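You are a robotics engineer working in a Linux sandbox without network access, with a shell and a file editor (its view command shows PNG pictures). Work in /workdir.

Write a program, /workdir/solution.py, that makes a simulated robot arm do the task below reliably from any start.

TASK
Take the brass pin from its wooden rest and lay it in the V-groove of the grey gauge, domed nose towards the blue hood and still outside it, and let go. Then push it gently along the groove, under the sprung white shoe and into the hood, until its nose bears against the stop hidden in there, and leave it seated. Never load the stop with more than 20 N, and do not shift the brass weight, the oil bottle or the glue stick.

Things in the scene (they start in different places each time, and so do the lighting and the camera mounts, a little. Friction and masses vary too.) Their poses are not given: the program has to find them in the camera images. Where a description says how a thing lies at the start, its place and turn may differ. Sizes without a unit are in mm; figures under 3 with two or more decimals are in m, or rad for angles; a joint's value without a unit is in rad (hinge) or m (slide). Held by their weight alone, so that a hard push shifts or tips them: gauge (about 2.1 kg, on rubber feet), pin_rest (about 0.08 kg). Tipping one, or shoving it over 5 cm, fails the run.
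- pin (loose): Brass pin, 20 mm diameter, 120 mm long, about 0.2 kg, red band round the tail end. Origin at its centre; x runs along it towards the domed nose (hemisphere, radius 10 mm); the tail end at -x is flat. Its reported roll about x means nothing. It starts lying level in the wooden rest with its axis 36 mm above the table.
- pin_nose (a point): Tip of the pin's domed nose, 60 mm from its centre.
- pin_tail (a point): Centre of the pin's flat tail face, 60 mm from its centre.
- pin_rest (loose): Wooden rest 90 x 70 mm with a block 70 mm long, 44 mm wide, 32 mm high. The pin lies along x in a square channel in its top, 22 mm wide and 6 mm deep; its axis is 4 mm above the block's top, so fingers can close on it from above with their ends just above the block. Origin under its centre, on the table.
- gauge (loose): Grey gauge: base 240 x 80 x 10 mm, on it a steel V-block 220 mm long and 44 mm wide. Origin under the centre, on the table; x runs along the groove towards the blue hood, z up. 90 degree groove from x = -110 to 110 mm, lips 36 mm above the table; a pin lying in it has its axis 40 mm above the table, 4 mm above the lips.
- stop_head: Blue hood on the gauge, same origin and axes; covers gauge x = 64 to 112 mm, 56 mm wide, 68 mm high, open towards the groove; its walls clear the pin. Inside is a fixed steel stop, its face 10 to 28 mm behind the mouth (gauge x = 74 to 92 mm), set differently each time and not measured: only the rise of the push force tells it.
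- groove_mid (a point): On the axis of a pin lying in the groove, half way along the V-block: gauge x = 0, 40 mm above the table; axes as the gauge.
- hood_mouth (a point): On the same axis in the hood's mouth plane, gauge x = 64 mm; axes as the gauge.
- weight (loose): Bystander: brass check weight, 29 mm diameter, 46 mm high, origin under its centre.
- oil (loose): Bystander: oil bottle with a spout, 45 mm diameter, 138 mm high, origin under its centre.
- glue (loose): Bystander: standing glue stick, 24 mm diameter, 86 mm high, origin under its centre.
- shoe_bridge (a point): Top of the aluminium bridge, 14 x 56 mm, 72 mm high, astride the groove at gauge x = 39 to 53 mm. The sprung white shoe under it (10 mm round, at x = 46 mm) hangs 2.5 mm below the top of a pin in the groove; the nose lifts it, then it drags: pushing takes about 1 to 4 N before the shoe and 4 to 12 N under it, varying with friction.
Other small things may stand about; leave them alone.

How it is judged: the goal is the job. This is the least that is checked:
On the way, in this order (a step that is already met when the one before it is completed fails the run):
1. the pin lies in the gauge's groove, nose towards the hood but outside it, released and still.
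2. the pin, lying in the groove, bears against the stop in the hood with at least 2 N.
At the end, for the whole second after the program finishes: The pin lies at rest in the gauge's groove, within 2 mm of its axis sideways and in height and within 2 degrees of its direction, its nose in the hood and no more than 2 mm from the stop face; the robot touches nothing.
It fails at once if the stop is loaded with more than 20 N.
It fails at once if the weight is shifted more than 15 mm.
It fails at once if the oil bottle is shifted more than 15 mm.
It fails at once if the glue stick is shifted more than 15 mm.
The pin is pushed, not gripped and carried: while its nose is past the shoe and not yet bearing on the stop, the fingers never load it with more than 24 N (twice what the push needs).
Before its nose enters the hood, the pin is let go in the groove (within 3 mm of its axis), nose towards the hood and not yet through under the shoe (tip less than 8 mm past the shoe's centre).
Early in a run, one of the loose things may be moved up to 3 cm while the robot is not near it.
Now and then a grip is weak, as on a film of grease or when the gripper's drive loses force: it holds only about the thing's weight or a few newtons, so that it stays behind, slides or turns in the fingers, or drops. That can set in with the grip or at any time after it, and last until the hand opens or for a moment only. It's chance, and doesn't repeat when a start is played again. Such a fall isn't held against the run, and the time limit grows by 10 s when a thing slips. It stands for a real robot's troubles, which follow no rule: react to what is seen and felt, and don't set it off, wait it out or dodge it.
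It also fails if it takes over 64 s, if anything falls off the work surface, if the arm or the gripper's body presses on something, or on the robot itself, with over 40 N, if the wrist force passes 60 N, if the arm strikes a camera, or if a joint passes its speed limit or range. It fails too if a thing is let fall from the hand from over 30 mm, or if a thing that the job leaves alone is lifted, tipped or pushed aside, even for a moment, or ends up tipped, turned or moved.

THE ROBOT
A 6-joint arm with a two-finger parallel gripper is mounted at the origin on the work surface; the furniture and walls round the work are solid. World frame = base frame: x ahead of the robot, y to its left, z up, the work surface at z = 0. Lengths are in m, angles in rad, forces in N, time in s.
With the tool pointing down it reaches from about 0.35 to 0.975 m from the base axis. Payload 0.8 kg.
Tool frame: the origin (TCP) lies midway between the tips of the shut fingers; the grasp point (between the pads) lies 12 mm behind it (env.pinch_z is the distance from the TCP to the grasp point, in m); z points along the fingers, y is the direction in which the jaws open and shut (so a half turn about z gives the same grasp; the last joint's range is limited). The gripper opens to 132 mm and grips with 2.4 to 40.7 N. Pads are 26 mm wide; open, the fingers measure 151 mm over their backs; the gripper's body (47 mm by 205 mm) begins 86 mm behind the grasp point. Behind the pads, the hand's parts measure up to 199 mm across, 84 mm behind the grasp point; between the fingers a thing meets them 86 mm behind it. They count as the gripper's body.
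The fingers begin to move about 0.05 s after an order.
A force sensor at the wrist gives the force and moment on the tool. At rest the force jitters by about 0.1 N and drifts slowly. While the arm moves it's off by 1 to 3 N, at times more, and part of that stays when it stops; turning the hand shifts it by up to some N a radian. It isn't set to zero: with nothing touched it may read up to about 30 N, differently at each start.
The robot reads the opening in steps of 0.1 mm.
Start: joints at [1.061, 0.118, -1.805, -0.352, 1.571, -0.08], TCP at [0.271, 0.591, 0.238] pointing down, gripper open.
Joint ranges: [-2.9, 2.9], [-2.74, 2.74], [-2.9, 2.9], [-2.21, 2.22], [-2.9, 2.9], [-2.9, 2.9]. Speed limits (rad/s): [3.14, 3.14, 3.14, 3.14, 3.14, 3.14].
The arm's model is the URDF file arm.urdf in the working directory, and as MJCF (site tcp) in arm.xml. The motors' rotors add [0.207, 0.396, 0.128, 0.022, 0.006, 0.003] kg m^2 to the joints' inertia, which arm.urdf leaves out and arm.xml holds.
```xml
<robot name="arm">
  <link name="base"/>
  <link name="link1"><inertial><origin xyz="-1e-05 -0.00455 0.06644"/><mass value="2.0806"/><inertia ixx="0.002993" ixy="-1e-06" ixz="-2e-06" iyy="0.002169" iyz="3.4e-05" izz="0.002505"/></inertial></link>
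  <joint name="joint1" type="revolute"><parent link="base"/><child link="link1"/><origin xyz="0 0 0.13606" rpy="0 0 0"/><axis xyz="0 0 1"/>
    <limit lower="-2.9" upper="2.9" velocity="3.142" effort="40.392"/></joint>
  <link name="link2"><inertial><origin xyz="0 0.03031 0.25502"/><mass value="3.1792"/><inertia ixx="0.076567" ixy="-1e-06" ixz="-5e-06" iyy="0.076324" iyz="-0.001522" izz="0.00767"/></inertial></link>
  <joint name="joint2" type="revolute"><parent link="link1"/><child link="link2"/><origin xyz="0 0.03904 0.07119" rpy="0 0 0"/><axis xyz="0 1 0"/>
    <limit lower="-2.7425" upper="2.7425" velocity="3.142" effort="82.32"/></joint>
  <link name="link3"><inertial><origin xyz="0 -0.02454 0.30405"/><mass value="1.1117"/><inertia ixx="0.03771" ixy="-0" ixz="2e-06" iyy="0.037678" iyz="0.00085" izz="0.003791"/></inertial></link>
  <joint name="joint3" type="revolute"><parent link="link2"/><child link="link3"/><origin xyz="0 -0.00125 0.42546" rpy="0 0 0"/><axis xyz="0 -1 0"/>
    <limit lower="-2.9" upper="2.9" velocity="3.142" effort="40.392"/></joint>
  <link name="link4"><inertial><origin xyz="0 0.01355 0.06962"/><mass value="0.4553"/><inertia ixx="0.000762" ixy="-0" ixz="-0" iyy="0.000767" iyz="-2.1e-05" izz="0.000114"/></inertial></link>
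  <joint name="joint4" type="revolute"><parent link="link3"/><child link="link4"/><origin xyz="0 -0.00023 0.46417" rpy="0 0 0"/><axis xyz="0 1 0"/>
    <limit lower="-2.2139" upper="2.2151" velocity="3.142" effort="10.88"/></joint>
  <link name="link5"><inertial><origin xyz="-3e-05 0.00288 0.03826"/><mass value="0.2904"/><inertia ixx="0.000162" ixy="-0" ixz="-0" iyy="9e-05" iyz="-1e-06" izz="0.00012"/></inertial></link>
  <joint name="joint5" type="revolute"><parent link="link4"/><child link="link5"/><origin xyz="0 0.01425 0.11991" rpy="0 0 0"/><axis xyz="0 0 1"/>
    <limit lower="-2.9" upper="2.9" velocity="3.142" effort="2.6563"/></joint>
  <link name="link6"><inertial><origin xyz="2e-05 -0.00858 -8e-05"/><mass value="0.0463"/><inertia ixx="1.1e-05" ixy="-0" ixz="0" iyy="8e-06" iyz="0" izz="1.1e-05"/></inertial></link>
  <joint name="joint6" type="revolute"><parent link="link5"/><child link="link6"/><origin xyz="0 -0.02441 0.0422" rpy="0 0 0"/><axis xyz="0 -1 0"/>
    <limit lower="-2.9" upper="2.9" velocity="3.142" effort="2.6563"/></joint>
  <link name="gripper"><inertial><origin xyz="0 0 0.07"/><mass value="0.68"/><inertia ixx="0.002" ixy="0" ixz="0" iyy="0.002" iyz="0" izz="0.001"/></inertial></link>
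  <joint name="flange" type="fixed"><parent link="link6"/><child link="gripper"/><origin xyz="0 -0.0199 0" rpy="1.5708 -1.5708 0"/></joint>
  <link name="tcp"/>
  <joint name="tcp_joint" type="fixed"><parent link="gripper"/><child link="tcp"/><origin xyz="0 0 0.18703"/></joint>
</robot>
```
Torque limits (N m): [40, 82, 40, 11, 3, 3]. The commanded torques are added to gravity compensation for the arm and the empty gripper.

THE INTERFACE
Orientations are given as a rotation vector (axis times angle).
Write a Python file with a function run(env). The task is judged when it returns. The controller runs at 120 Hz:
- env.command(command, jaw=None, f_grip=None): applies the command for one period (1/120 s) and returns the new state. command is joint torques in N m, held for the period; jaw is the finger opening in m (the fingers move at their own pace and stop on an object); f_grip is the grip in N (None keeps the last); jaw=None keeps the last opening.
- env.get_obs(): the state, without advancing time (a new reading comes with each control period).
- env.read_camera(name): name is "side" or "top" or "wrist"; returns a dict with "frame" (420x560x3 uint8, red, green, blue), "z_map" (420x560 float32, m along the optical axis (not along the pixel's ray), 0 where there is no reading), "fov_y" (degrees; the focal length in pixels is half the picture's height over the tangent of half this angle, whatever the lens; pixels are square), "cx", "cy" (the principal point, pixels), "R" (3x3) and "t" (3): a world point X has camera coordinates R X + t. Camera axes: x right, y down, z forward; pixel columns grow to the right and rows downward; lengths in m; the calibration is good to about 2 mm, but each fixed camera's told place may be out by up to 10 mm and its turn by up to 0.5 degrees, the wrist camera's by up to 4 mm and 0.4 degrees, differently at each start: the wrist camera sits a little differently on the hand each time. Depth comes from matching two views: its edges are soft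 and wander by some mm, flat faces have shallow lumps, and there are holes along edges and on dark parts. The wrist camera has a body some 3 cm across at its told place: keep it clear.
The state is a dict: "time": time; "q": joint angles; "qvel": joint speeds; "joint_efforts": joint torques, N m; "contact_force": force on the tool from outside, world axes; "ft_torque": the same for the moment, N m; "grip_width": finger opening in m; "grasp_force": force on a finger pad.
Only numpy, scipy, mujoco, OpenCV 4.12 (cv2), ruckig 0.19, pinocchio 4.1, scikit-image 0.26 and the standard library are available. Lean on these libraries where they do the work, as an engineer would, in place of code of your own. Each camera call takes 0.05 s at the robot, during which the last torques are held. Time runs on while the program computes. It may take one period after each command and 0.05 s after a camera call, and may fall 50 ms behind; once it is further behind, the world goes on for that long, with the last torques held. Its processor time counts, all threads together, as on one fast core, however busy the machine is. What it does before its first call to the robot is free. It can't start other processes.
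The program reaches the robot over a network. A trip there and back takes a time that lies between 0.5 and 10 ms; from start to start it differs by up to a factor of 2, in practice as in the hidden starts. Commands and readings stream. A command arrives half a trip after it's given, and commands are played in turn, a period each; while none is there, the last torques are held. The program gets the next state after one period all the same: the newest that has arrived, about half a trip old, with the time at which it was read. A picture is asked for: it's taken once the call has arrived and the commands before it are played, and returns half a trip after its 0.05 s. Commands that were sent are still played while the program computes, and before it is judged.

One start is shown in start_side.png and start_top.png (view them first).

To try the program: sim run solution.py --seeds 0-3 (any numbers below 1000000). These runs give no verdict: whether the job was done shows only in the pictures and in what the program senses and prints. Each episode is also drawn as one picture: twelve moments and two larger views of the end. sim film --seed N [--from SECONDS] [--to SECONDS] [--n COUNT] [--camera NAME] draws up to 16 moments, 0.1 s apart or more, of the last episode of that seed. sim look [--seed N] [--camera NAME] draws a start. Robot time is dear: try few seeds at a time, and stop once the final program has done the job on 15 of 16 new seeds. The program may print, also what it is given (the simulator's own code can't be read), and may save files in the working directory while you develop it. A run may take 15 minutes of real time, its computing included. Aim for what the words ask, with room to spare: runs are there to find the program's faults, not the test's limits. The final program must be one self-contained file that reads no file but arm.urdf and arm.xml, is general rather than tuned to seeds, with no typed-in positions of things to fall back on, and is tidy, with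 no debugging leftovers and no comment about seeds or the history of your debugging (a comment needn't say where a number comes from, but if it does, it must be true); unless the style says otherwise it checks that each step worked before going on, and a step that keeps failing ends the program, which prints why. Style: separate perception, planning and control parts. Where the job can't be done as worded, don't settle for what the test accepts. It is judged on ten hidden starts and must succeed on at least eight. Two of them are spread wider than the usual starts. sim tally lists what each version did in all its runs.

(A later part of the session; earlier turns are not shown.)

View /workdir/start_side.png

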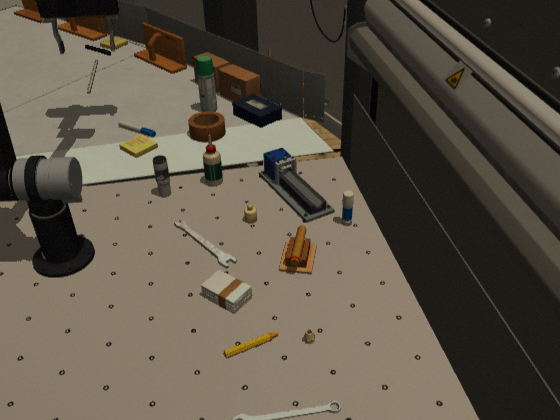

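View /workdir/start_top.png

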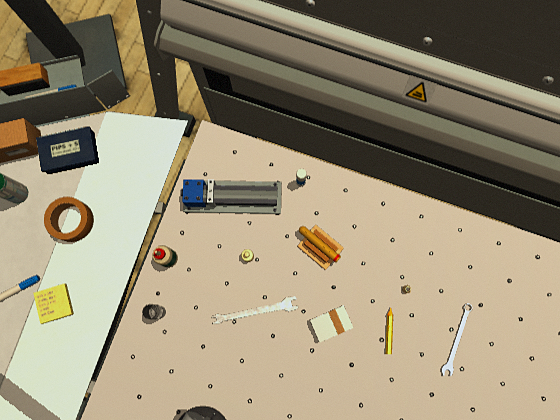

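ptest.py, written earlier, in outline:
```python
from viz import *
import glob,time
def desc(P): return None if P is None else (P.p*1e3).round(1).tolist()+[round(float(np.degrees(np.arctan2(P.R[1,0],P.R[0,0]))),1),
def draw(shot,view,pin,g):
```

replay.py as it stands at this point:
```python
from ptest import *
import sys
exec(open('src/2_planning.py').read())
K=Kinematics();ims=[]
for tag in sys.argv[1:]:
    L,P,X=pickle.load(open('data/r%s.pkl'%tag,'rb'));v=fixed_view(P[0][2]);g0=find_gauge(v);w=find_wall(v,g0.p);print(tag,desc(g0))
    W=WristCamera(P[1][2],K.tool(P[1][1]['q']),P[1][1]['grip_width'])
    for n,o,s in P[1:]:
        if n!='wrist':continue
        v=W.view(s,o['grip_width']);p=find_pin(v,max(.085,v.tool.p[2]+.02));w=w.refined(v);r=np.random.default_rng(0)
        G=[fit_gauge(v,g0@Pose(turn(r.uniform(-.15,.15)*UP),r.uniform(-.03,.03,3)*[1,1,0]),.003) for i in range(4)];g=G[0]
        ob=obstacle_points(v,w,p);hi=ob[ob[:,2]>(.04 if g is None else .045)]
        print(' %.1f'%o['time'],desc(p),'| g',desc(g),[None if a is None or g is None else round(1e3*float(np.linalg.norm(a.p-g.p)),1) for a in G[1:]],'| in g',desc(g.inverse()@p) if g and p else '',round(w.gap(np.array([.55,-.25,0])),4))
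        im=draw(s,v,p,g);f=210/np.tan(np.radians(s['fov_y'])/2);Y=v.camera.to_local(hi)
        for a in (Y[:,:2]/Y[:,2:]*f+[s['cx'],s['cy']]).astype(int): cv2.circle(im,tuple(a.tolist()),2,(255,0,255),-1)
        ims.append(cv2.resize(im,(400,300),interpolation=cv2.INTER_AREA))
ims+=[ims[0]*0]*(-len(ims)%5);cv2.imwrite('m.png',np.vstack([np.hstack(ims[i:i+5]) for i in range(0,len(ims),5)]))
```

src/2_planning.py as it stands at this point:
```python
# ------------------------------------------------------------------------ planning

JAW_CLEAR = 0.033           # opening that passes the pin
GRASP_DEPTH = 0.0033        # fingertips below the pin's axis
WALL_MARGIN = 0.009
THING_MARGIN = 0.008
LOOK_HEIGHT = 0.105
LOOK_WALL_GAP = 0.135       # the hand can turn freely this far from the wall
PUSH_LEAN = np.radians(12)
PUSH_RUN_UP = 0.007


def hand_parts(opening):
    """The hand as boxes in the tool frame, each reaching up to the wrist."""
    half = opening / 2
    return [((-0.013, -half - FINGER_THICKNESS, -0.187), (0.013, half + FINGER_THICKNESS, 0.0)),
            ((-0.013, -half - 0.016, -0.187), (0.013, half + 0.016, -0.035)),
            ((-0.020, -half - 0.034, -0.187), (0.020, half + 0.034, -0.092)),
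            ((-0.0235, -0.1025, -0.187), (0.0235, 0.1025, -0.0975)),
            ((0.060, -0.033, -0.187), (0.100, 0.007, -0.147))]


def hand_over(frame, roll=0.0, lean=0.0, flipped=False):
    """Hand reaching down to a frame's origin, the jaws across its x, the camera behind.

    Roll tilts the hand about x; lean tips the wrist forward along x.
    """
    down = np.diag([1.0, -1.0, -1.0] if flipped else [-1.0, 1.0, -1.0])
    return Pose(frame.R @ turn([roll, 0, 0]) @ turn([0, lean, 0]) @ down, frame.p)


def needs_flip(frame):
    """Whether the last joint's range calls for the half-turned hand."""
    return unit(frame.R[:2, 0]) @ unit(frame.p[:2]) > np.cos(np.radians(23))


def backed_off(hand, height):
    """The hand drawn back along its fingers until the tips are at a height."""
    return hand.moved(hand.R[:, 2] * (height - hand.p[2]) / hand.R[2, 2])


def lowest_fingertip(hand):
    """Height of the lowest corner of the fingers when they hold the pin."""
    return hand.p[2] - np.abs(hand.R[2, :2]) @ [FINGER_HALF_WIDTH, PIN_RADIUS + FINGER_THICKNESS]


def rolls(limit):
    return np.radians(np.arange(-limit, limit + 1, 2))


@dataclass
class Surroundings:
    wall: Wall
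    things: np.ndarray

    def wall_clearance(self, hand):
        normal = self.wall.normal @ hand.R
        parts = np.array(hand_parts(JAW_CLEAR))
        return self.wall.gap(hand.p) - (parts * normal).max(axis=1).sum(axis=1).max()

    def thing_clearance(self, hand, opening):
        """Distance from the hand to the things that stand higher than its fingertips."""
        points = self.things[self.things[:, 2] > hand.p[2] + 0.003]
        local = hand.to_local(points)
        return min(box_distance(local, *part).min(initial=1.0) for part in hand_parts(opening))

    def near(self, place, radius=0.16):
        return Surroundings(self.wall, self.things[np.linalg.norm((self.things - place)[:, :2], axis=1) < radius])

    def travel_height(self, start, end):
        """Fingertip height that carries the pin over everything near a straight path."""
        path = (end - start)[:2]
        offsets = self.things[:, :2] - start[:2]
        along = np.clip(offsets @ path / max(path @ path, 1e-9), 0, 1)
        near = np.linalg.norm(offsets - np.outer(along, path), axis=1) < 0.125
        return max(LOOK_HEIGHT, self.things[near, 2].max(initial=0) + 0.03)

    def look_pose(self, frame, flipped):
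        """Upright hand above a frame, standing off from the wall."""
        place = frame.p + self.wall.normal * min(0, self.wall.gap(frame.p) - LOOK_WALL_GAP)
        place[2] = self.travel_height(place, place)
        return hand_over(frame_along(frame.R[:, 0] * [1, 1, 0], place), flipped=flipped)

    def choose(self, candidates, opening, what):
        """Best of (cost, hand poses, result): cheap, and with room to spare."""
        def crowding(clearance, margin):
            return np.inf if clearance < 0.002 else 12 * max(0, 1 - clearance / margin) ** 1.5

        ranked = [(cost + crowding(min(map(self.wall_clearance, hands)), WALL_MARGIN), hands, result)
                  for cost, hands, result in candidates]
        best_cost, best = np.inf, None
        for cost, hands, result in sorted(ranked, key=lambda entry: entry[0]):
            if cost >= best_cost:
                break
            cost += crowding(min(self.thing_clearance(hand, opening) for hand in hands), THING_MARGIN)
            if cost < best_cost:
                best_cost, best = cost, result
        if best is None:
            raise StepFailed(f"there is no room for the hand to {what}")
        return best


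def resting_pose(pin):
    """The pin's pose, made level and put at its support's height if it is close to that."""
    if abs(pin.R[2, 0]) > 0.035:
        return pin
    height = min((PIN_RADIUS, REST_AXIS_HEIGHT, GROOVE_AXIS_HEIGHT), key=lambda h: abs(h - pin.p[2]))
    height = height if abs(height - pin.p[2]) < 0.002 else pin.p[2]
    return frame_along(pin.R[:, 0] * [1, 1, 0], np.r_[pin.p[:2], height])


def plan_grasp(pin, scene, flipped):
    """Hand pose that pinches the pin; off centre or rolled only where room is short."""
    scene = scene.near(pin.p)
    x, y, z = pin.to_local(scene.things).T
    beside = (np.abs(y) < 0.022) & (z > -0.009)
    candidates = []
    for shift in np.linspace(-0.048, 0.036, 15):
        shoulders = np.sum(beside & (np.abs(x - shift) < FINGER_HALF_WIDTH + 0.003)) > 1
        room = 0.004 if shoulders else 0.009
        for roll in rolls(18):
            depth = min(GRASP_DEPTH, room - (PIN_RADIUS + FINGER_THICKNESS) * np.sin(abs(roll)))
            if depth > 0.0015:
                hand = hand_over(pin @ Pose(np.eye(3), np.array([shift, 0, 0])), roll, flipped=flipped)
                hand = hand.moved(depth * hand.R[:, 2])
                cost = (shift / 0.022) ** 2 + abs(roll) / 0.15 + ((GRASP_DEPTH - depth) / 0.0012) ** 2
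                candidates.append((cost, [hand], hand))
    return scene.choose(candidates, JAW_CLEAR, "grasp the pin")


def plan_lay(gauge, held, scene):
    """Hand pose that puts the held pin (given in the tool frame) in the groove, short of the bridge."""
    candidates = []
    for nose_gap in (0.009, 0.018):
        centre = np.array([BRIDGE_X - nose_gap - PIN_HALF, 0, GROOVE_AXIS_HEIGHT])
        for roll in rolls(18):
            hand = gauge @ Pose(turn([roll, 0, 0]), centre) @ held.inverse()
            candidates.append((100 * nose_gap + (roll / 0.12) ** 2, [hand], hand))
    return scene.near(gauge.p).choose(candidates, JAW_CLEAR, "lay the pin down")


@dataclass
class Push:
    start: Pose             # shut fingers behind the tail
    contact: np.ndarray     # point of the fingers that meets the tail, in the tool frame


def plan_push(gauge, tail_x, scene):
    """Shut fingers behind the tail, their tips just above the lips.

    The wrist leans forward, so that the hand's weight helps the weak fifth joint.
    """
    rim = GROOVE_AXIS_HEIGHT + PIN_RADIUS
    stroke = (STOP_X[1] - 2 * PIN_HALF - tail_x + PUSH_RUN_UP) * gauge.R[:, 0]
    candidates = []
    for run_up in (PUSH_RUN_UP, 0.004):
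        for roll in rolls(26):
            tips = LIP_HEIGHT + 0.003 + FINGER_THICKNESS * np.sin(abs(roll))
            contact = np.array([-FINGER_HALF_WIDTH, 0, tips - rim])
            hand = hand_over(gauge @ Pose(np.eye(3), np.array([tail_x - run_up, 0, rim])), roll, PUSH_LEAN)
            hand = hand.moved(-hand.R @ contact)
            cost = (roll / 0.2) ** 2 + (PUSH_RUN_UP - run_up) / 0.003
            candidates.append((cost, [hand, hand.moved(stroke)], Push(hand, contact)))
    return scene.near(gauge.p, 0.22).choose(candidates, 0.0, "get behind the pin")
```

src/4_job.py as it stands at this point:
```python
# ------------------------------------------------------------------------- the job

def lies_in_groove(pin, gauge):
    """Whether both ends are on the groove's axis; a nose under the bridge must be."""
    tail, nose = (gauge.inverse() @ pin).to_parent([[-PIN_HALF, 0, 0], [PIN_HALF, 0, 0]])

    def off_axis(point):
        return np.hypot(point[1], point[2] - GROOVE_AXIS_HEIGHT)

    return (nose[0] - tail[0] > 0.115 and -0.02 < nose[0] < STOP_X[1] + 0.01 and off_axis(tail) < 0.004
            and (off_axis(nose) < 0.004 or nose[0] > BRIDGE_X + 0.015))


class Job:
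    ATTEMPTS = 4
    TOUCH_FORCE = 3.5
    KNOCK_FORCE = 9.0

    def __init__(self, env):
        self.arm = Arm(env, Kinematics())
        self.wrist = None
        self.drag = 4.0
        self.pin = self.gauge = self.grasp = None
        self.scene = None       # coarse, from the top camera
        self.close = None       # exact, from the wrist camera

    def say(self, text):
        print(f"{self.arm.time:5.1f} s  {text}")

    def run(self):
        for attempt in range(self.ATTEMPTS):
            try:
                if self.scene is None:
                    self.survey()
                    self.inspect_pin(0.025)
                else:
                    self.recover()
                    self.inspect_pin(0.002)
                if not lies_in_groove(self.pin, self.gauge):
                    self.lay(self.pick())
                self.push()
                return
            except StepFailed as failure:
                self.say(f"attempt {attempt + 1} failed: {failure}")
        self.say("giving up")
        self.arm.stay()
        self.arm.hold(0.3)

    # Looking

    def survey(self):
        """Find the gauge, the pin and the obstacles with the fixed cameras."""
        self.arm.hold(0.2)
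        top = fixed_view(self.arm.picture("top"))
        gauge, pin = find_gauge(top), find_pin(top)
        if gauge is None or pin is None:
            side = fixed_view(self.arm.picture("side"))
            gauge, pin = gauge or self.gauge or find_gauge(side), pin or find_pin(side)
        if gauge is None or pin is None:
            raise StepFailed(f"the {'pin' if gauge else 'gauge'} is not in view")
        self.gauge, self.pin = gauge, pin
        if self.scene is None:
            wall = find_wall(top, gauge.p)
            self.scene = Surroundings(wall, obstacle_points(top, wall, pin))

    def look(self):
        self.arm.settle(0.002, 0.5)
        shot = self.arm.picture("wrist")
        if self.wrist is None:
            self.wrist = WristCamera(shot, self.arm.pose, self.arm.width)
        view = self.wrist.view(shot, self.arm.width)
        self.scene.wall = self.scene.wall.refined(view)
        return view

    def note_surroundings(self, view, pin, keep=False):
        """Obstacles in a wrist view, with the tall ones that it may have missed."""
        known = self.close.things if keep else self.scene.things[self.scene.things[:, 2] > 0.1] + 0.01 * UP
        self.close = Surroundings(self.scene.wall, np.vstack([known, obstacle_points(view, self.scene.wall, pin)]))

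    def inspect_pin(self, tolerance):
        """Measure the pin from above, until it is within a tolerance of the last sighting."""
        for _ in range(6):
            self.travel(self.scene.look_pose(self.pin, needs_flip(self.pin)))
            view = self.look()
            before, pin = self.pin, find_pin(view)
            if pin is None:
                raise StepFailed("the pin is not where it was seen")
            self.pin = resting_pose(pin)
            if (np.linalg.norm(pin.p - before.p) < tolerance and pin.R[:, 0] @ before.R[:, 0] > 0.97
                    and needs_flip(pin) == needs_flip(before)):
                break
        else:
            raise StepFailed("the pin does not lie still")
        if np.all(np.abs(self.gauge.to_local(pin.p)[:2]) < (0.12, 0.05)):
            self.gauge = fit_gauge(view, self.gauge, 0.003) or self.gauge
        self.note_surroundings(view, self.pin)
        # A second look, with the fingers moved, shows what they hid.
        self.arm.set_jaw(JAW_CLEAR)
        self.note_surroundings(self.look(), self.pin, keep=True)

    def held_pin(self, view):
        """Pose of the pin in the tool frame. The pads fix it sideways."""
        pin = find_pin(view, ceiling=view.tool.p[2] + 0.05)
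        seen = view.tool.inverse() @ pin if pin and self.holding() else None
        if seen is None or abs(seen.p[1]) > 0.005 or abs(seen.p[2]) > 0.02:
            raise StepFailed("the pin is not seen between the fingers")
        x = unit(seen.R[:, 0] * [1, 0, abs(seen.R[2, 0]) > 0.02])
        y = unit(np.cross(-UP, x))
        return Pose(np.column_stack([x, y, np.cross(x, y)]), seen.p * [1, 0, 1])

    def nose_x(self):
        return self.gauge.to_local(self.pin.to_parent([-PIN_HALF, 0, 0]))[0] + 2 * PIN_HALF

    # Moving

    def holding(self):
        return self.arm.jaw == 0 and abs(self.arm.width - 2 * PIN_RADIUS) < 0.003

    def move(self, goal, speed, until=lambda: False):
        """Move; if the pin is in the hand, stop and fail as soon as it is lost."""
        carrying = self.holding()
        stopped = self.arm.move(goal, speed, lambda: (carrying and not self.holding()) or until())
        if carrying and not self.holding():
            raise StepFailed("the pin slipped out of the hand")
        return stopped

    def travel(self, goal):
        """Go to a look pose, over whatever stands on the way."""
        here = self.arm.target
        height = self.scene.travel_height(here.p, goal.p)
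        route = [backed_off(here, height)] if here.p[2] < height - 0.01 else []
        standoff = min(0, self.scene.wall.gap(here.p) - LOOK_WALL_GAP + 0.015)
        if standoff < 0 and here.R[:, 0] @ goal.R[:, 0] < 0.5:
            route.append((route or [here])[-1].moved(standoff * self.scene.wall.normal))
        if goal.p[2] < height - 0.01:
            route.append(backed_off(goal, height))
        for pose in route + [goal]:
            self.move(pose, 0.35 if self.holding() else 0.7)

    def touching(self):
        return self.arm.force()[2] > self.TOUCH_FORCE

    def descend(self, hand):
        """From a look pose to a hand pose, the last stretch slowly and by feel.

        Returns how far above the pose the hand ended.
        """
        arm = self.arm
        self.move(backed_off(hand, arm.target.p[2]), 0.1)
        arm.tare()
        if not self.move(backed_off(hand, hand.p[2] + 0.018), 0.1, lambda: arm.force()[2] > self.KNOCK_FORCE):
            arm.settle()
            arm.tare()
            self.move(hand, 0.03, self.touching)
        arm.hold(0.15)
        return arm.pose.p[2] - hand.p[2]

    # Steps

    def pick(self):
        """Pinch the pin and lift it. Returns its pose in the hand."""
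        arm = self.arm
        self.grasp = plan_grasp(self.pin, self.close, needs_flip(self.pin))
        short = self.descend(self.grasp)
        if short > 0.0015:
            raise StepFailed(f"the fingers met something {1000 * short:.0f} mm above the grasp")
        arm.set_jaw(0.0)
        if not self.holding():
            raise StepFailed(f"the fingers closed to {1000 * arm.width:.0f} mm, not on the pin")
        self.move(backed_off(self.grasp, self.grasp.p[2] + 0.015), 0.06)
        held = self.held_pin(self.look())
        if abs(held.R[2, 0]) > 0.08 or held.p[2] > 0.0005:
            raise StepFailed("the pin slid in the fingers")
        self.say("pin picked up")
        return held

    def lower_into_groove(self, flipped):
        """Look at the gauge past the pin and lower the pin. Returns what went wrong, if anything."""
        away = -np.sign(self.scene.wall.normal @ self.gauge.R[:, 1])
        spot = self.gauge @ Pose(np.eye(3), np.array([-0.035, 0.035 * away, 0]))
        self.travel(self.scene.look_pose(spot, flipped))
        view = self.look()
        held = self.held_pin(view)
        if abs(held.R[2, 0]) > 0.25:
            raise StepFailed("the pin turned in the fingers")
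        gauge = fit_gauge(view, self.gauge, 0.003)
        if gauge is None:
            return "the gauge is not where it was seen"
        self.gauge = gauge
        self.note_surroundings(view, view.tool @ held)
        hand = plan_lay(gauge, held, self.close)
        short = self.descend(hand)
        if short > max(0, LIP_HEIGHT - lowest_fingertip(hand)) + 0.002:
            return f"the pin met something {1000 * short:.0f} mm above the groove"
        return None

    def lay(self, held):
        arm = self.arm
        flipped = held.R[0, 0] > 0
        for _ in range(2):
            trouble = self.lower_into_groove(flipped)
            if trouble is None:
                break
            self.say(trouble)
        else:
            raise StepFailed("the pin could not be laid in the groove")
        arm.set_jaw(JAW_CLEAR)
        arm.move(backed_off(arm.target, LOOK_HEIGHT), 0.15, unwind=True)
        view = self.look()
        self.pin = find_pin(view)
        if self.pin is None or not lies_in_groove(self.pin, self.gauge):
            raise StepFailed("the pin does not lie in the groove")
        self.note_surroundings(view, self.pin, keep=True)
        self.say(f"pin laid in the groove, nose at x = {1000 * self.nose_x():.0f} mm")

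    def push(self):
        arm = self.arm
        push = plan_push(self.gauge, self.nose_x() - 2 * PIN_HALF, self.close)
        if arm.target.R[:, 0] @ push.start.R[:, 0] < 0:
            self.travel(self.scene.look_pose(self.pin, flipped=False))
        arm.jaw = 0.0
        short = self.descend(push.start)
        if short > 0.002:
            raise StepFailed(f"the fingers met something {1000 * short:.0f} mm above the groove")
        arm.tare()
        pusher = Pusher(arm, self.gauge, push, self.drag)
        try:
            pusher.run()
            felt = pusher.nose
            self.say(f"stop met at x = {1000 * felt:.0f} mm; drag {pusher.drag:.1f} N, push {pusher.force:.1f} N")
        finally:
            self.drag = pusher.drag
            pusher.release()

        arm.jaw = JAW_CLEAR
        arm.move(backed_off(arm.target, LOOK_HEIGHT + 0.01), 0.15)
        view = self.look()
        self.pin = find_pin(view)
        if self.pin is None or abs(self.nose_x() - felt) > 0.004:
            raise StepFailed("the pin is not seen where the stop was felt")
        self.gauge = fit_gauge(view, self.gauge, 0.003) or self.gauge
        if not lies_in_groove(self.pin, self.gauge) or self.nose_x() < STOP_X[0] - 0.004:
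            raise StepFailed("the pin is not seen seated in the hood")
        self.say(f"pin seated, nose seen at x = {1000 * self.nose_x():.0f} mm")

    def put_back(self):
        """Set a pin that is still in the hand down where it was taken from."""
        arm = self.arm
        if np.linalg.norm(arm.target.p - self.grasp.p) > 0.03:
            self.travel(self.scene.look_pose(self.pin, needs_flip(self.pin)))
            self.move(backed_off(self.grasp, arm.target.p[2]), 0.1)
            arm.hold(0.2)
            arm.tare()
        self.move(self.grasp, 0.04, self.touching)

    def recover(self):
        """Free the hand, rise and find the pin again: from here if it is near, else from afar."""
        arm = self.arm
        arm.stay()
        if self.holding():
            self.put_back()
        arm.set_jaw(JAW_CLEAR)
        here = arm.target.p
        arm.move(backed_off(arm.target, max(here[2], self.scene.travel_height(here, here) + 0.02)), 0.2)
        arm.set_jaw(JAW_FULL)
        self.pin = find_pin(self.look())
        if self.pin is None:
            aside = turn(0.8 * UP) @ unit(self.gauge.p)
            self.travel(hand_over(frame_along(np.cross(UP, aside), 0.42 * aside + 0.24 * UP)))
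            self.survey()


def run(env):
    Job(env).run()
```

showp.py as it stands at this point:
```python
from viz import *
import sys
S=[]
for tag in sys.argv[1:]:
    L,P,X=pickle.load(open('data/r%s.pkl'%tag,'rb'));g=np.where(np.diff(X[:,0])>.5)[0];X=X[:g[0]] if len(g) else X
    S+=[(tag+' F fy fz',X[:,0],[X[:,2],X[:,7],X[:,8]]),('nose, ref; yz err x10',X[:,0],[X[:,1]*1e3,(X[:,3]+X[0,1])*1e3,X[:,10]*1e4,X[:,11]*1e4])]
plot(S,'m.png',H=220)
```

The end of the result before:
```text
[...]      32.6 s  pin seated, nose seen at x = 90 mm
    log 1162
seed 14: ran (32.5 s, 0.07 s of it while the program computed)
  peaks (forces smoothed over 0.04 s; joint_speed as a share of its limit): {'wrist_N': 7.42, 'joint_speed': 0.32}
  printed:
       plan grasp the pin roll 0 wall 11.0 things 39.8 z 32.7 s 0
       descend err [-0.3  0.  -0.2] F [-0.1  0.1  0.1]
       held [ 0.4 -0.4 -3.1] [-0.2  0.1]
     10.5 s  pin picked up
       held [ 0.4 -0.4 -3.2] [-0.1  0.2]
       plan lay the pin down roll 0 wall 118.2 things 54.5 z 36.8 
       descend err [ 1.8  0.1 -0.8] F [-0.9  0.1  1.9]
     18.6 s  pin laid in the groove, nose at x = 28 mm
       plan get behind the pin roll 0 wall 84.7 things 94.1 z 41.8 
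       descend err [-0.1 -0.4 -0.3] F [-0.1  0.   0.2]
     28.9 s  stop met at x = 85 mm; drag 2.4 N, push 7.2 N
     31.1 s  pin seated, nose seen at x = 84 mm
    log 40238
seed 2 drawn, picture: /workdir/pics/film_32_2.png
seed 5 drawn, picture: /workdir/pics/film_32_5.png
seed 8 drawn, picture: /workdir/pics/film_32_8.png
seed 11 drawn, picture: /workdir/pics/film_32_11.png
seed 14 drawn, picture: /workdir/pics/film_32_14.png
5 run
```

```bash
cd /workdir; cat >> build.sh <<'E'
cat dev.py - > drop.py <<'X'

_r2=run
class Dropper:
    def __init__(s,env):
        s.e=env;s.t0=None;s.done=False;tag=int(abs(env.get_obs()['contact_force'][0])*1e4)
        s.delay={29402:3.0,9455:0.3,72963:3.6,32855:2.2,20755:5.6,32571:6.6,25050:3.3,15300:4.3}.get(tag,1+tag%50/10);s.o=env.get_obs();print('drop after',s.delay)
    def get_obs(s): return s.e.get_obs()
    def read_camera(s,n): return s.e.read_camera(n)
    def command(s,u,jaw=None,f_grip=None):
        if s.t0 is None and s.o['grasp_force']>20: s.t0=s.o['time']
        if s.t0 and 0<s.o['time']-s.t0-s.delay<.12 and jaw==0: jaw=0.0215
        s.o=s.e.command(u,jaw=jaw,f_grip=f_grip);return s.o
def run(env): _r2(Dropper(env))
X
E
sh build.sh; sim run drop.py --seeds 1,3,4,6 | grep -v -e descend -e held
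```

```text
seed 1: ran (40.44 s, 0.08 s of it while the program computed)
  peaks (forces smoothed over 0.04 s; joint_speed as a share of its limit): {'wrist_N': 8.64, 'joint_speed': 0.36}
  printed:
    drop after 0.3
       plan grasp the pin roll 0 wall 38.4 things 65.6 z 32.7 s 0
     10.1 s  attempt 1 failed: the pin slipped out of the hand
       plan grasp the pin roll 0 wall 41.5 things 65.2 z 32.7 s 0
     19.3 s  pin picked up
       plan lay the pin down roll 0 wall 59.2 things 54.6 z 36.9 
     26.9 s  pin laid in the groove, nose at x = 29 mm
       plan get behind the pin roll 0 wall 23.8 things 99.1 z 41.8 
     36.8 s  stop met at x = 80 mm; drag 3.3 N, push 8.1 N
     39.1 s  pin seated, nose seen at x = 79 mm
    log 9455
seed 3: ran (44.33 s, 0.07 s of it while the program computed)
  peaks (forces smoothed over 0.04 s; joint_speed as a share of its limit): {'wrist_N': 7.73, 'joint_speed': 0.33}
  printed:
    drop after 3.0
       plan grasp the pin roll 0 wall 36.2 things 42.9 z 32.7 s 0
     11.2 s  pin picked up
     13.6 s  attempt 1 failed: the pin slipped out of the hand
       plan grasp the pin roll 0 wall 243.3 things 10.8 z 6.7 s -6
     23.7 s  pin picked up
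       plan lay the pin down roll 0 wall 82.5 things 60.1 z 37.0 
     31.1 s  pin laid in the groove, nose at x = 30 mm
       plan get behind the pin roll 0 wall 61.1 things 121.8 z 41.8 
     40.6 s  stop met at x = 76 mm; drag 3.1 N, push 8.0 N
     43.0 s  pin seated, nose seen at x = 74 mm
    log 29402
seed 4: ran (26.77 s, 0.07 s of it while the program computed)
  peaks (forces smoothed over 0.04 s; joint_speed as a share of its limit): {'wrist_N': 3.95, 'joint_speed': 0.44}
  printed:
    drop after 3.6
       plan grasp the pin roll 0 wall 103.2 things 47.4 z 32.7 s 0
     10.8 s  pin picked up
     13.8 s  attempt 1 failed: the pin slipped out of the hand
     17.9 s  attempt 2 failed: there is no room for the hand to grasp the pin
     21.5 s  attempt 3 failed: there is no room for the hand to grasp the pin
     25.1 s  attempt 4 failed: there is no room for the hand to grasp the pin
     25.1 s  giving up
    log 72963
seed 6: ran (60.93 s, 0.08 s of it while the program computed)
  peaks (forces smoothed over 0.04 s; joint_speed as a share of its limit): {'wrist_N': 6.99, 'joint_speed': 0.45}
  printed:
    drop after 2.2
       plan grasp the pin roll 0 wall 61.2 things 83.8 z 32.7 s 0
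     10.4 s  pin picked up
     11.9 s  attempt 1 failed: the pin slipped out of the hand
       plan grasp the pin roll 0 wall 89.5 things 118.9 z 36.7 s 0
     21.2 s  pin picked up
     23.8 s  attempt 2 failed: there is no room for the hand to lay the pin down
       plan grasp the pin roll 0 wall 89.2 things 118.2 z 36.7 s 0
     38.1 s  pin picked up
       plan lay the pin down roll 0 wall 42.1 things 9.2 z 35.2 
     46.3 s  pin laid in the groove, nose at x = 29 mm
       plan get behind the pin roll 0 wall 27.7 things 122.2 z 41.8 
     57.2 s  stop met at x = 92 mm; drag 2.5 N, push 7.4 N
     59.6 s  pin seated, nose seen at x = 91 mm
    log 32855
seed 1 drawn, picture: /workdir/pics/film_36_1.png
seed 3 drawn, picture: /workdir/pics/film_36_3.png
seed 4 drawn, picture: /workdir/pics/film_36_4.png
seed 6 drawn, picture: /workdir/pics/film_36_6.png
4 run
```

```bash
cd /workdir; python replay.py 72963 32855 29402
```

View /workdir/m.png

```text
72963 [565.6, -159.6, 0.0, 75.7, 0.0]
 4.7 [417.3, -345.6, 35.7, 61.1, 0.1] | g None [None, None, None] | in g  0.1172
 5.7 [417.1, -345.9, 35.9, 61.2, 0.1] | g None [None, None, None] | in g  0.1172
 10.8 [416.1, -344.7, 49.1, 61.3, 0.4] | g None [None, None, None] | in g  0.1172
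 15.8 [523.1, -196.3, 9.9, 76.5, -0.1] | g [584.5, -169.9, 0.0, 75.8, 0.0] [0.1, 0.1, 0.2] | in g [-40.6, 53.1, 9.9, 0.6, -0.1] 0.1195
 16.9 [522.8, -196.4, 10.0, 77.0, 0.1] | g [584.7, -169.6, 0.0, 75.7, 0.0] [0.2, 0.0, 0.1] | in g [-41.2, 53.4, 10.0, 1.3, 0.1] 0.1195
 17.9 [523.0, -196.2, 10.1, 77.3, 0.1] | g [584.2, -170.2, 0.0, 76.0, 0.0] [0.3, 0.1, 0.1] | in g [-40.1, 53.1, 10.1, 1.3, 0.1] 0.1195
 19.7 [522.7, -196.5, 9.9, 77.0, 0.1] | g [584.5, -169.7, 0.0, 75.9, 0.0] [0.4, 0.4, 0.1] | in g [-41.1, 53.3, 9.9, 1.0, 0.1] 0.1195
 20.5 [522.8, -196.3, 9.9, 77.0, -0.1] | g [584.5, -169.9, 0.0, 75.8, 0.0] [0.3, 0.1, 0.3] | in g [-40.7, 53.4, 9.9, 1.2, -0.1] 0.1194
 21.5 [522.9, -196.2, 9.8, 77.6, 0.0] | g [584.4, -170.3, 0.0, 75.7, 0.0] [0.2, 0.3, 0.1] | in g [-40.3, 53.2, 9.8, 1.8, 0.0] 0.1194
 23.3 [522.8, -196.3, 9.8, 76.7, 0.1] | g [584.6, -169.9, 0.0, 75.6, 0.0] [0.1, 0.0, 0.2] | in g [-40.9, 53.3, 9.8, 1.1, 0.1] 0.1194
 24.1 [522.6, -196.2, 9.9, 76.4, 0.1] | g [584.4, -169.9, 0.0, 75.8, 0.0] [0.1, 0.2, 0.2] | in g [-40.7, 53.5, 9.9, 0.5, 0.1] 0.1195
 25.1 [522.7, -196.2, 10.0, 77.5, -0.0] | g [584.3, -170.1, 0.0, 75.8, 0.0] [0.3, 0.6, 0.3] | in g [-40.4, 53.3, 10.0, 1.7, -0.0] 0.1194
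32855 [536.6, -92.7, 0.0, 87.0, 0.0]
 4.8 [450.3, -387.4, 35.6, 62.5, -0.2] | g None [None, None, None] | in g  0.1152
 5.8 [450.3, -387.3, 35.7, 62.4, -0.1] | g None [None, None, None] | in g  0.1184
 10.4 [449.8, -387.2, 49.7, 63.3, 0.2] | g None [None, None, None] | in g  0.1184
 14.0 [428.1, -371.7, 41.8, 44.9, 0.1] | g None [None, None, None] | in g  0.1188
 15.7 [427.6, -371.7, 41.7, 45.6, 0.1] | g None [None, None, None] | in g  0.1188
 16.7 [427.9, -371.1, 41.7, 44.9, 0.1] | g None [None, None, None] | in g  0.1188
 21.2 [426.3, -370.6, 54.7, 45.8, 0.3] | g None [None, None, None] | in g  0.1188
 23.8 [499.6, -126.1, 110.4, 87.4, -0.2] | g [564.5, -98.4, 0.0, 85.7, 0.0] [0.2, 0.3, 0.2] | in g [-32.5, 62.6, 110.4, 1.7, -0.2] 0.1188
 31.9 [427.8, -372.2, 41.8, 45.5, 0.0] | g None [None, None, None] | in g  0.1179
 32.7 [427.6, -372.3, 41.7, 46.0, -0.1] | g None [None, None, None] | in g  0.1179
 33.7 [427.3, -372.2, 41.7, 45.8, 0.0] | g None [None, None, None] | in g  0.1179
 38.1 [426.9, -371.6, 55.1, 46.0, 0.2] | g None [None, None, None] | in g  0.1179
 41.5 [527.3, -130.0, 109.6, 85.4, 0.1] | g [564.7, -98.4, 0.0, 85.5, 0.0] [0.2, 0.2, 0.1] | in g [-34.4, 34.9, 109.6, -0.1, 0.1] 0.1179
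 46.3 [562.6, -128.7, 40.2, 85.8, -0.2] | g [564.7, -98.4, 0.0, 85.8, 0.0] [0.1, 0.3, 0.3] | in g [-30.3, -0.1, 40.2, 0.1, -0.2] 0.1191
 59.6 [566.9, -67.1, 40.4, 86.2, 0.7] | g [564.4, -98.5, 0.0, 85.9, 0.0] [0.2, 0.4, 0.2] | in g [31.5, -0.2, 40.4, 0.3, 0.7] 0.1192
29402 [516.8, -52.8, 0.0, 93.2, 0.0]
 5.0 [518.7, -274.5, 35.7, 48.0, 0.0] | g [533.0, -59.7, 0.0, 93.0, 0.0] [0.1, 0.1, 0.1] | in g [-213.8, 25.4, 35.7, -45.0, 0.0] 0.1189
 6.0 [518.8, -274.6, 35.7, 47.3, -0.2] | g None [None, None, None] | in g  0.1189
 11.2 [517.4, -274.4, 49.8, 48.3, -0.1] | g None [None, None, None] | in g  0.1189
 15.6 [357.4, -117.3, 9.9, 50.5, 0.3] | g [533.1, -58.8, 0.0, 92.8, 0.0] [0.1, 0.0, 0.2] | in g [-49.9, 178.3, 9.9, -42.3, 0.3] 0.1189
 17.2 [358.1, -116.1, 9.9, 47.8, 0.2] | g [533.0, -59.8, 0.0, 92.6, 0.0] [0.1, 0.4, 0.4] | in g [-48.2, 177.3, 9.9, -44.8, 0.2] 0.1189
 18.2 [358.0, -116.6, 10.0, 47.6, -0.1] | g [532.9, -60.2, 0.0, 92.8, 0.0] [0.8, 0.4, 0.6] | in g [-47.7, 177.5, 10.0, -45.2, -0.1] 0.1189
 23.7 [355.9, -116.8, 22.9, 47.6, -0.5] | g None [None, None, None] | in g  0.1189
 26.3 [483.2, -85.4, 107.7, 92.6, -0.4] | g [533.0, -58.3, 0.0, 92.7, 0.0] [0.5, 0.3, 0.4] | in g [-24.7, 51.1, 107.7, -0.1, -0.4] 0.1189
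 31.1 [534.7, -89.2, 40.1, 92.9, -0.2] | g [533.7, -58.8, 0.0, 92.6, 0.0] [0.8, 0.1, 0.1] | in g [-30.5, 0.3, 40.1, 0.4, -0.2] 0.1189
 43.0 [532.7, -43.8, 40.1, 93.1, 0.2] | g [532.9, -58.4, 0.0, 93.0, 0.0] [0.4, 0.2, 0.2] | in g [14.6, -0.6, 40.1, 0.1, 0.2] 0.1191
```

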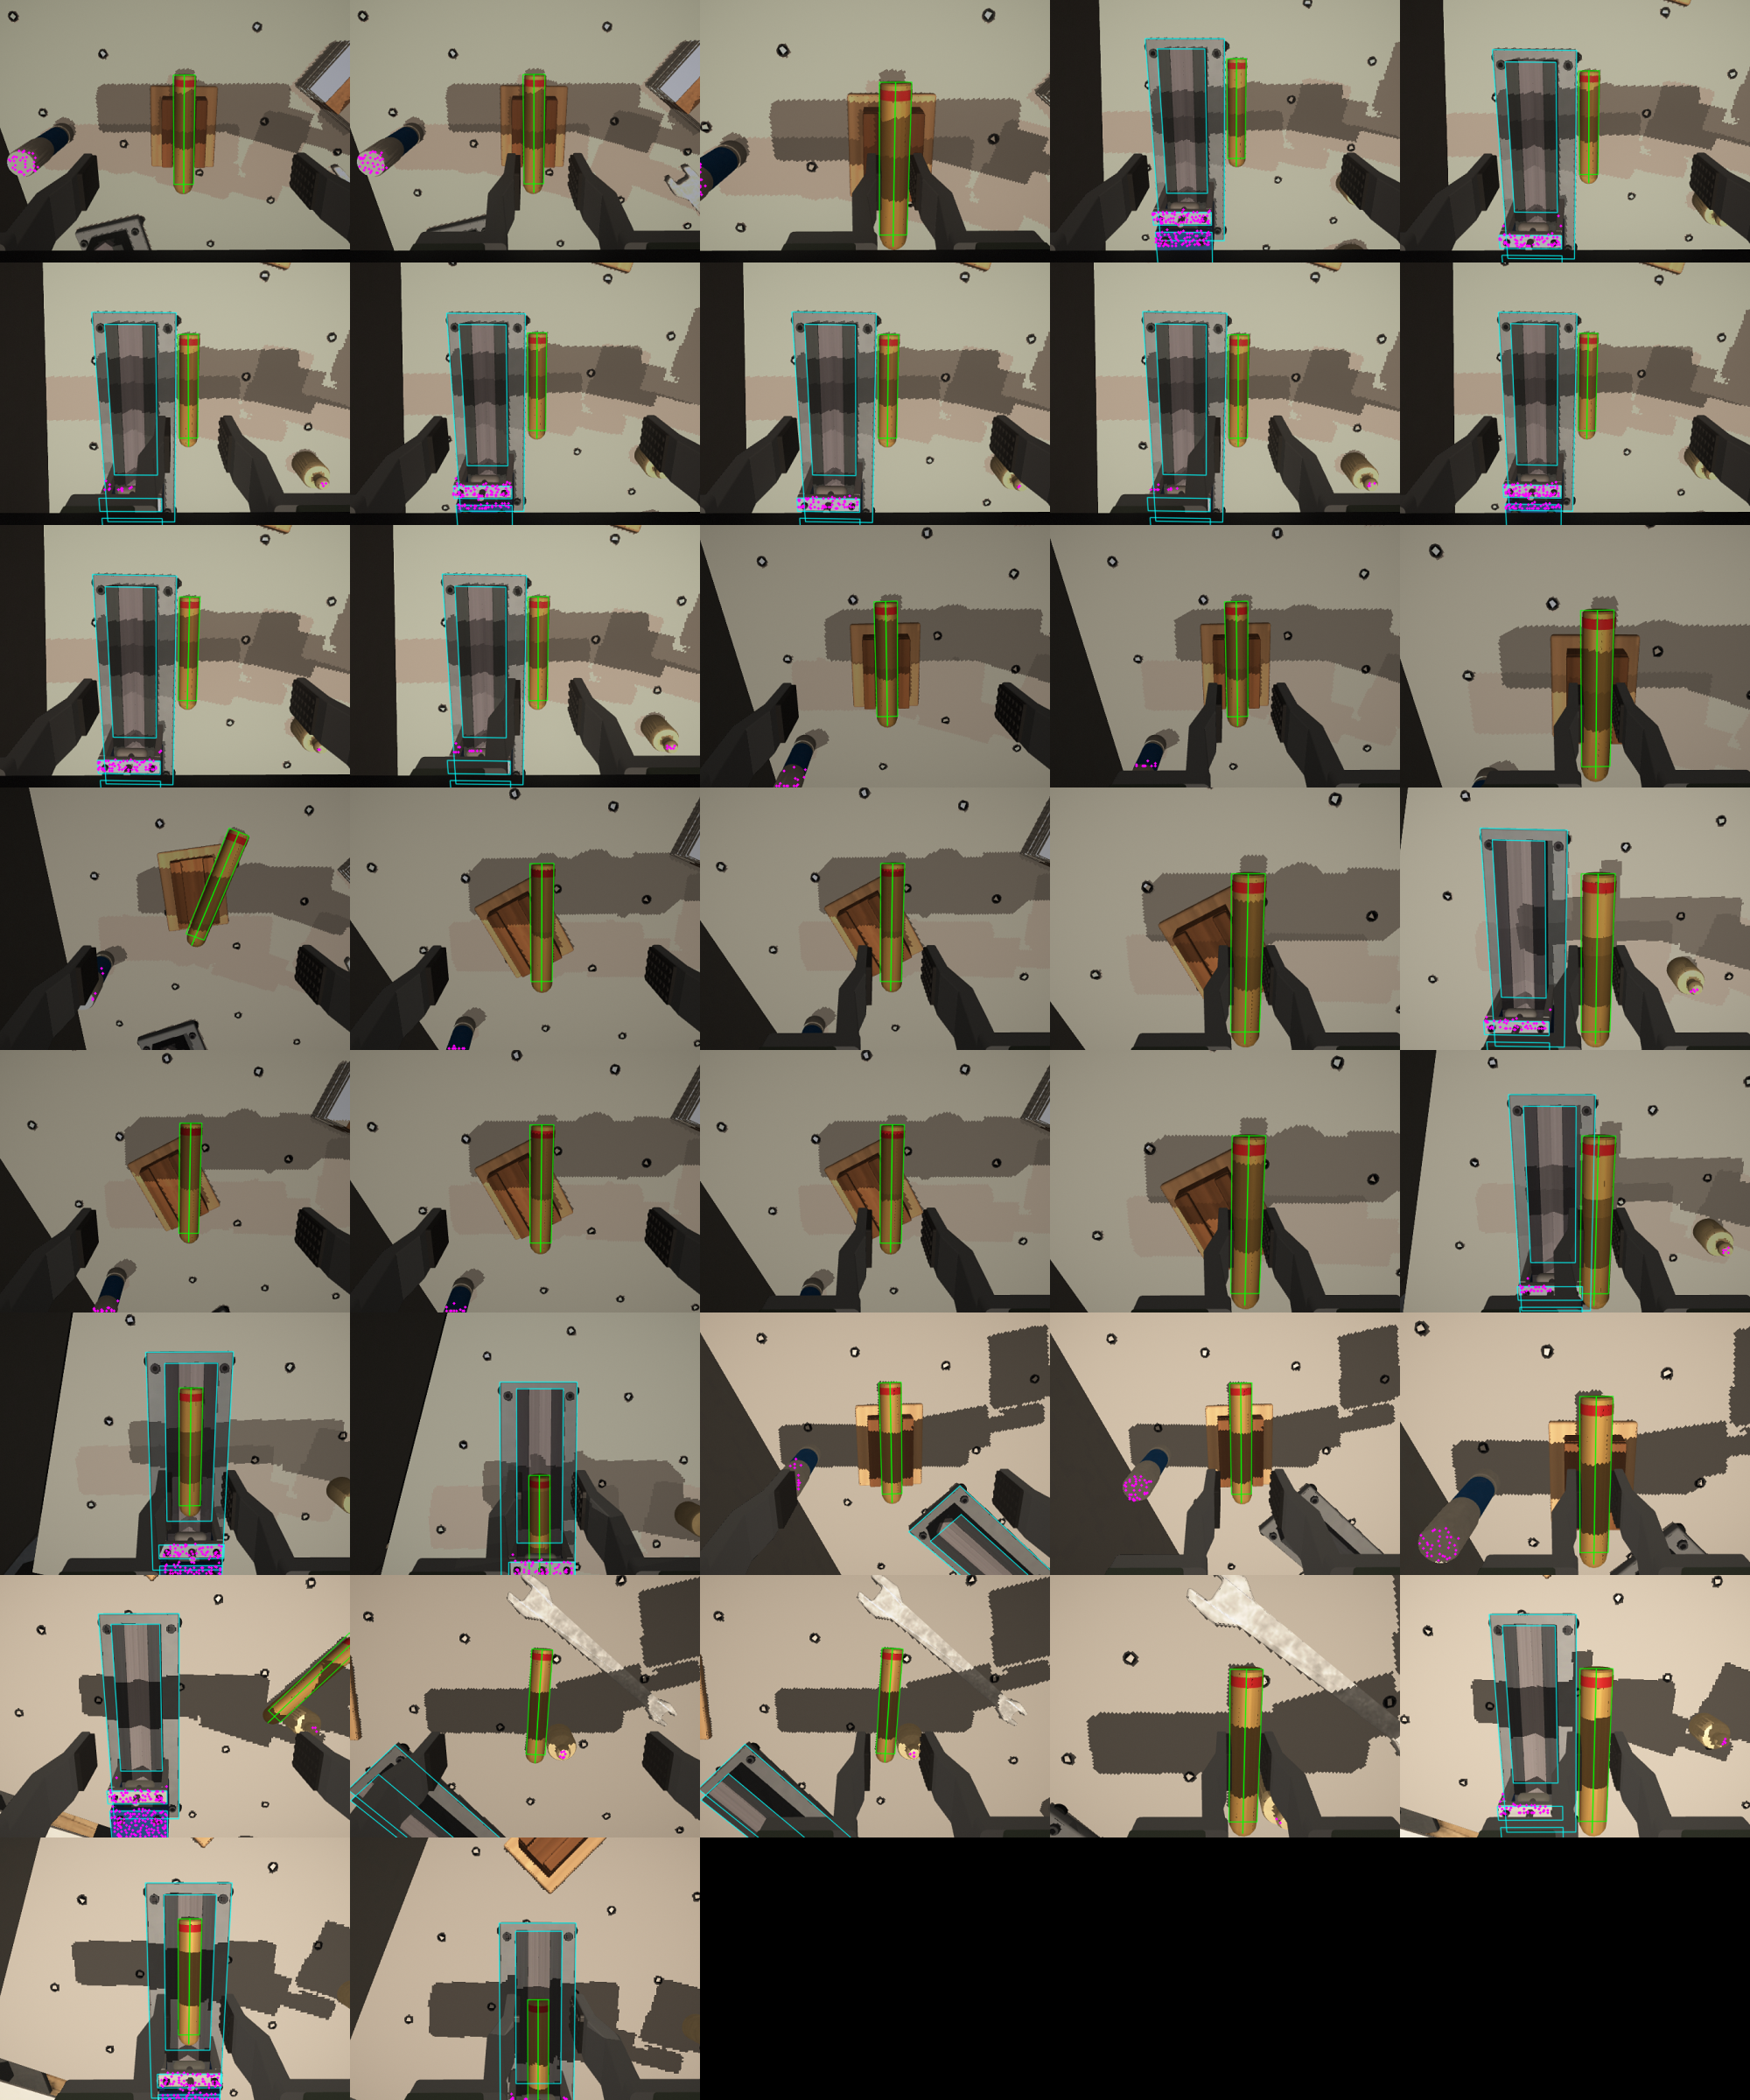

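```bash
cd /workdir; python - <<'E'
def rep(a,b):
    global s
    assert a in s,a
    s=s.replace(a,b)
s=open('src/2_planning.py').read()
i=s.index('def plan_grasp');j=s.index('def plan_lay')
s=s[:i]+'''def fingertip_room(hand, scene):
    """How far the opened fingers can go on from a pose before a tip meets something."""
    outer = JAW_CLEAR / 2 + FINGER_THICKNESS
    x, y, z = hand.to_local(scene.things).T
    under = (np.abs(x) < FINGER_HALF_WIDTH + 0.003) & (np.abs(y) < outer + 0.002)
    rooms = [np.sort(z[side])[1] + 0.0005 for side in (under & (y < 0), under & (y > 0)) if side.sum() > 1]
    table = hand.p[2] - np.abs(hand.R[2, :2]) @ [FINGER_HALF_WIDTH, outer]
    return min(rooms + [table])


def plan_grasp(pin, scene, flipped):
    """Hand pose that pinches the pin; off centre or rolled only where room is short."""
    scene = scene.near(pin.p)
    close = scene.near(pin.p, 0.075)
    candidates = []
    for shift in np.linspace(-0.048, 0.036, 15):
        for roll in rolls(18):
            hand = hand_over(pin.moved(shift * pin.R[:, 0]), roll, flipped=flipped)
            depth = min(GRASP_DEPTH, fingertip_room(hand, close))
            if depth > 0.0015:
                hand = hand.moved(depth * hand.R[:, 2])
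                cost = (shift / 0.022) ** 2 + abs(roll) / 0.15 + ((GRASP_DEPTH - depth) / 0.0012) ** 2
                candidates.append((cost, [hand], hand))
    return scene.choose(candidates, JAW_CLEAR, "grasp the pin")


'''+s[j:]
rep('''        points = self.things[self.things[:, 2] > hand.p[2] + 0.003]
        local = hand.to_local(points)
''','''        local = hand.to_local(self.things)
        local = local[local[:, 2] < -0.003]
''')
rep('''    def near(self, place, radius=0.16):
        return Surroundings(self.wall, self.things[np.linalg.norm((self.things - place)[:, :2], axis=1) < radius])
''','''    def near(self, place, radius=0.2, above=0.0):
        distance = np.linalg.norm((self.things - place)[:, :2], axis=1)
        return Surroundings(self.wall, self.things[(distance < radius) & (self.things[:, 2] > above)])
''')
rep("scene.near(gauge.p).choose","scene.near(gauge.p, above=LIP_HEIGHT + 0.007).choose")
rep("scene.near(gauge.p, 0.22).choose","scene.near(gauge.p, 0.25, LIP_HEIGHT + 0.007).choose")
rep("pin.p[2]) < 0.002 else","pin.p[2]) < 0.001 else")
rep("LOOK_WALL_GAP = 0.135 ","LOOK_WALL_GAP = 0.130 ")
open('src/2_planning.py','w').write(s)
s=open('src/4_job.py').read()
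rep('''                    self.survey()
                    self.inspect_pin(0.025)''','''                    self.survey()
                    self.inspect_gauge()
                    self.inspect_pin(0.025)''')
rep('''    def inspect_pin(''','''    def look_at_gauge(self, flipped=False):
        """View from above the place where the pin is to lie."""
        self.travel(self.scene.look_pose(self.gauge.moved(-0.032 * self.gauge.R[:, 0]), flipped))
        return self.look()

    def inspect_gauge(self):
        self.gauge = fit_gauge(self.look_at_gauge(), self.gauge, 0.003) or self.gauge

    def inspect_pin(''')
i=s.index("        away = -np.sign");j=s.index("        held = self.held_pin(view)")
s=s[:i]+"        view = self.look_at_gauge(flipped)\n"+s[j:]
rep("        if short > 0.0015:\n","        if arm.pose.to_local(self.pin.p)[2] > -0.001:\n")
open('src/4_job.py','w').write(s)
E
cat > gtest.py <<'E'
from ptest import *
import sys
exec(open('src/2_planning.py').read())
K=Kinematics()
for tag,a in [(72963,1),(72963,5),(32855,1),(32855,5),(29402,5),(48737,1),(17421,1),(2407,1),(40238,1),(14525,1),(1162,1),(9455,1)]:
    L,P,X=pickle.load(open('data/r%s.pkl'%tag,'rb'));v=fixed_view(P[0][2]);g0=find_gauge(v);w=find_wall(v,g0.p)
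    W=WristCamera(P[1][2],K.tool(P[1][1]['q']),P[1][1]['grip_width'])
    V=[W.view(s,o['grip_width']) for n,o,s in P[a:a+2]];p=resting_pose(find_pin(V[0]))
    for v in V:w=w.refined(v)
    sc=Surroundings(w,np.vstack([obstacle_points(v,w,p) for v in V]));t=time.time()
    try:
        h=plan_grasp(p,sc,False);print(tag,a,'room0 %.1f'%(1e3*fingertip_room(hand_over(p),sc)),'pin in tool',(h.to_local(p.p)*1e3).round(1),'roll',np.degrees(np.arcsin(h.R[2,1])).round(),'wall %.1f'%(1e3*sc.wall_clearance(h)),'things %.1f'%(1e3*sc.thing_clearance(h,JAW_CLEAR)),round(time.time()-t,3))
    except StepFailed as e: print(tag,a,e)
    if a==1 and tag in (48737,40238):
      for dd in (.01,.02,.03):
        sc2=Surroundings(Wall(w.normal,w.offset-dd),sc.things)
        try: h=plan_grasp(p,sc2,False);print('    wall closer',dd,(h.to_local(p.p)*1e3).round(1),np.degrees(np.arcsin(h.R[2,1])).round(),'wall %.1f'%(1e3*sc2.wall_clearance(h)))
        except StepFailed as e: print('    wall closer',dd,e)
E
OMP_NUM_THREADS=1 python gtest.py
```

```text
72963 1 room0 2.7 pin in tool [ 0.   0.  -2.7] roll 0.0 wall 103.2 things 48.0 0.01
72963 5 room0 -1.8 pin in tool [ 0.   0.  -2.8] roll -16.0 wall 88.5 things 10.5 0.01
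32855 1 room0 2.9 pin in tool [ 0.   0.  -2.9] roll 0.0 wall 61.2 things 84.0 0.009
32855 5 room0 10.3 pin in tool [ 0.   0.  -3.3] roll 0.0 wall 86.1 things 119.2 0.011
29402 5 room0 10.0 pin in tool [-6.   0.  -3.3] roll 0.0 wall 245.1 things 10.8 0.009
Traceback (most recent call last):
  File "/workdir/gtest.py", line 7, in <module>
    W=WristCamera(P[1][2],K.tool(P[1][1]['q']),P[1][1]['grip_width'])
  File "<string>", line 159, in __init__
ptest.StepFailed: the wrist camera does not see the fingers
```

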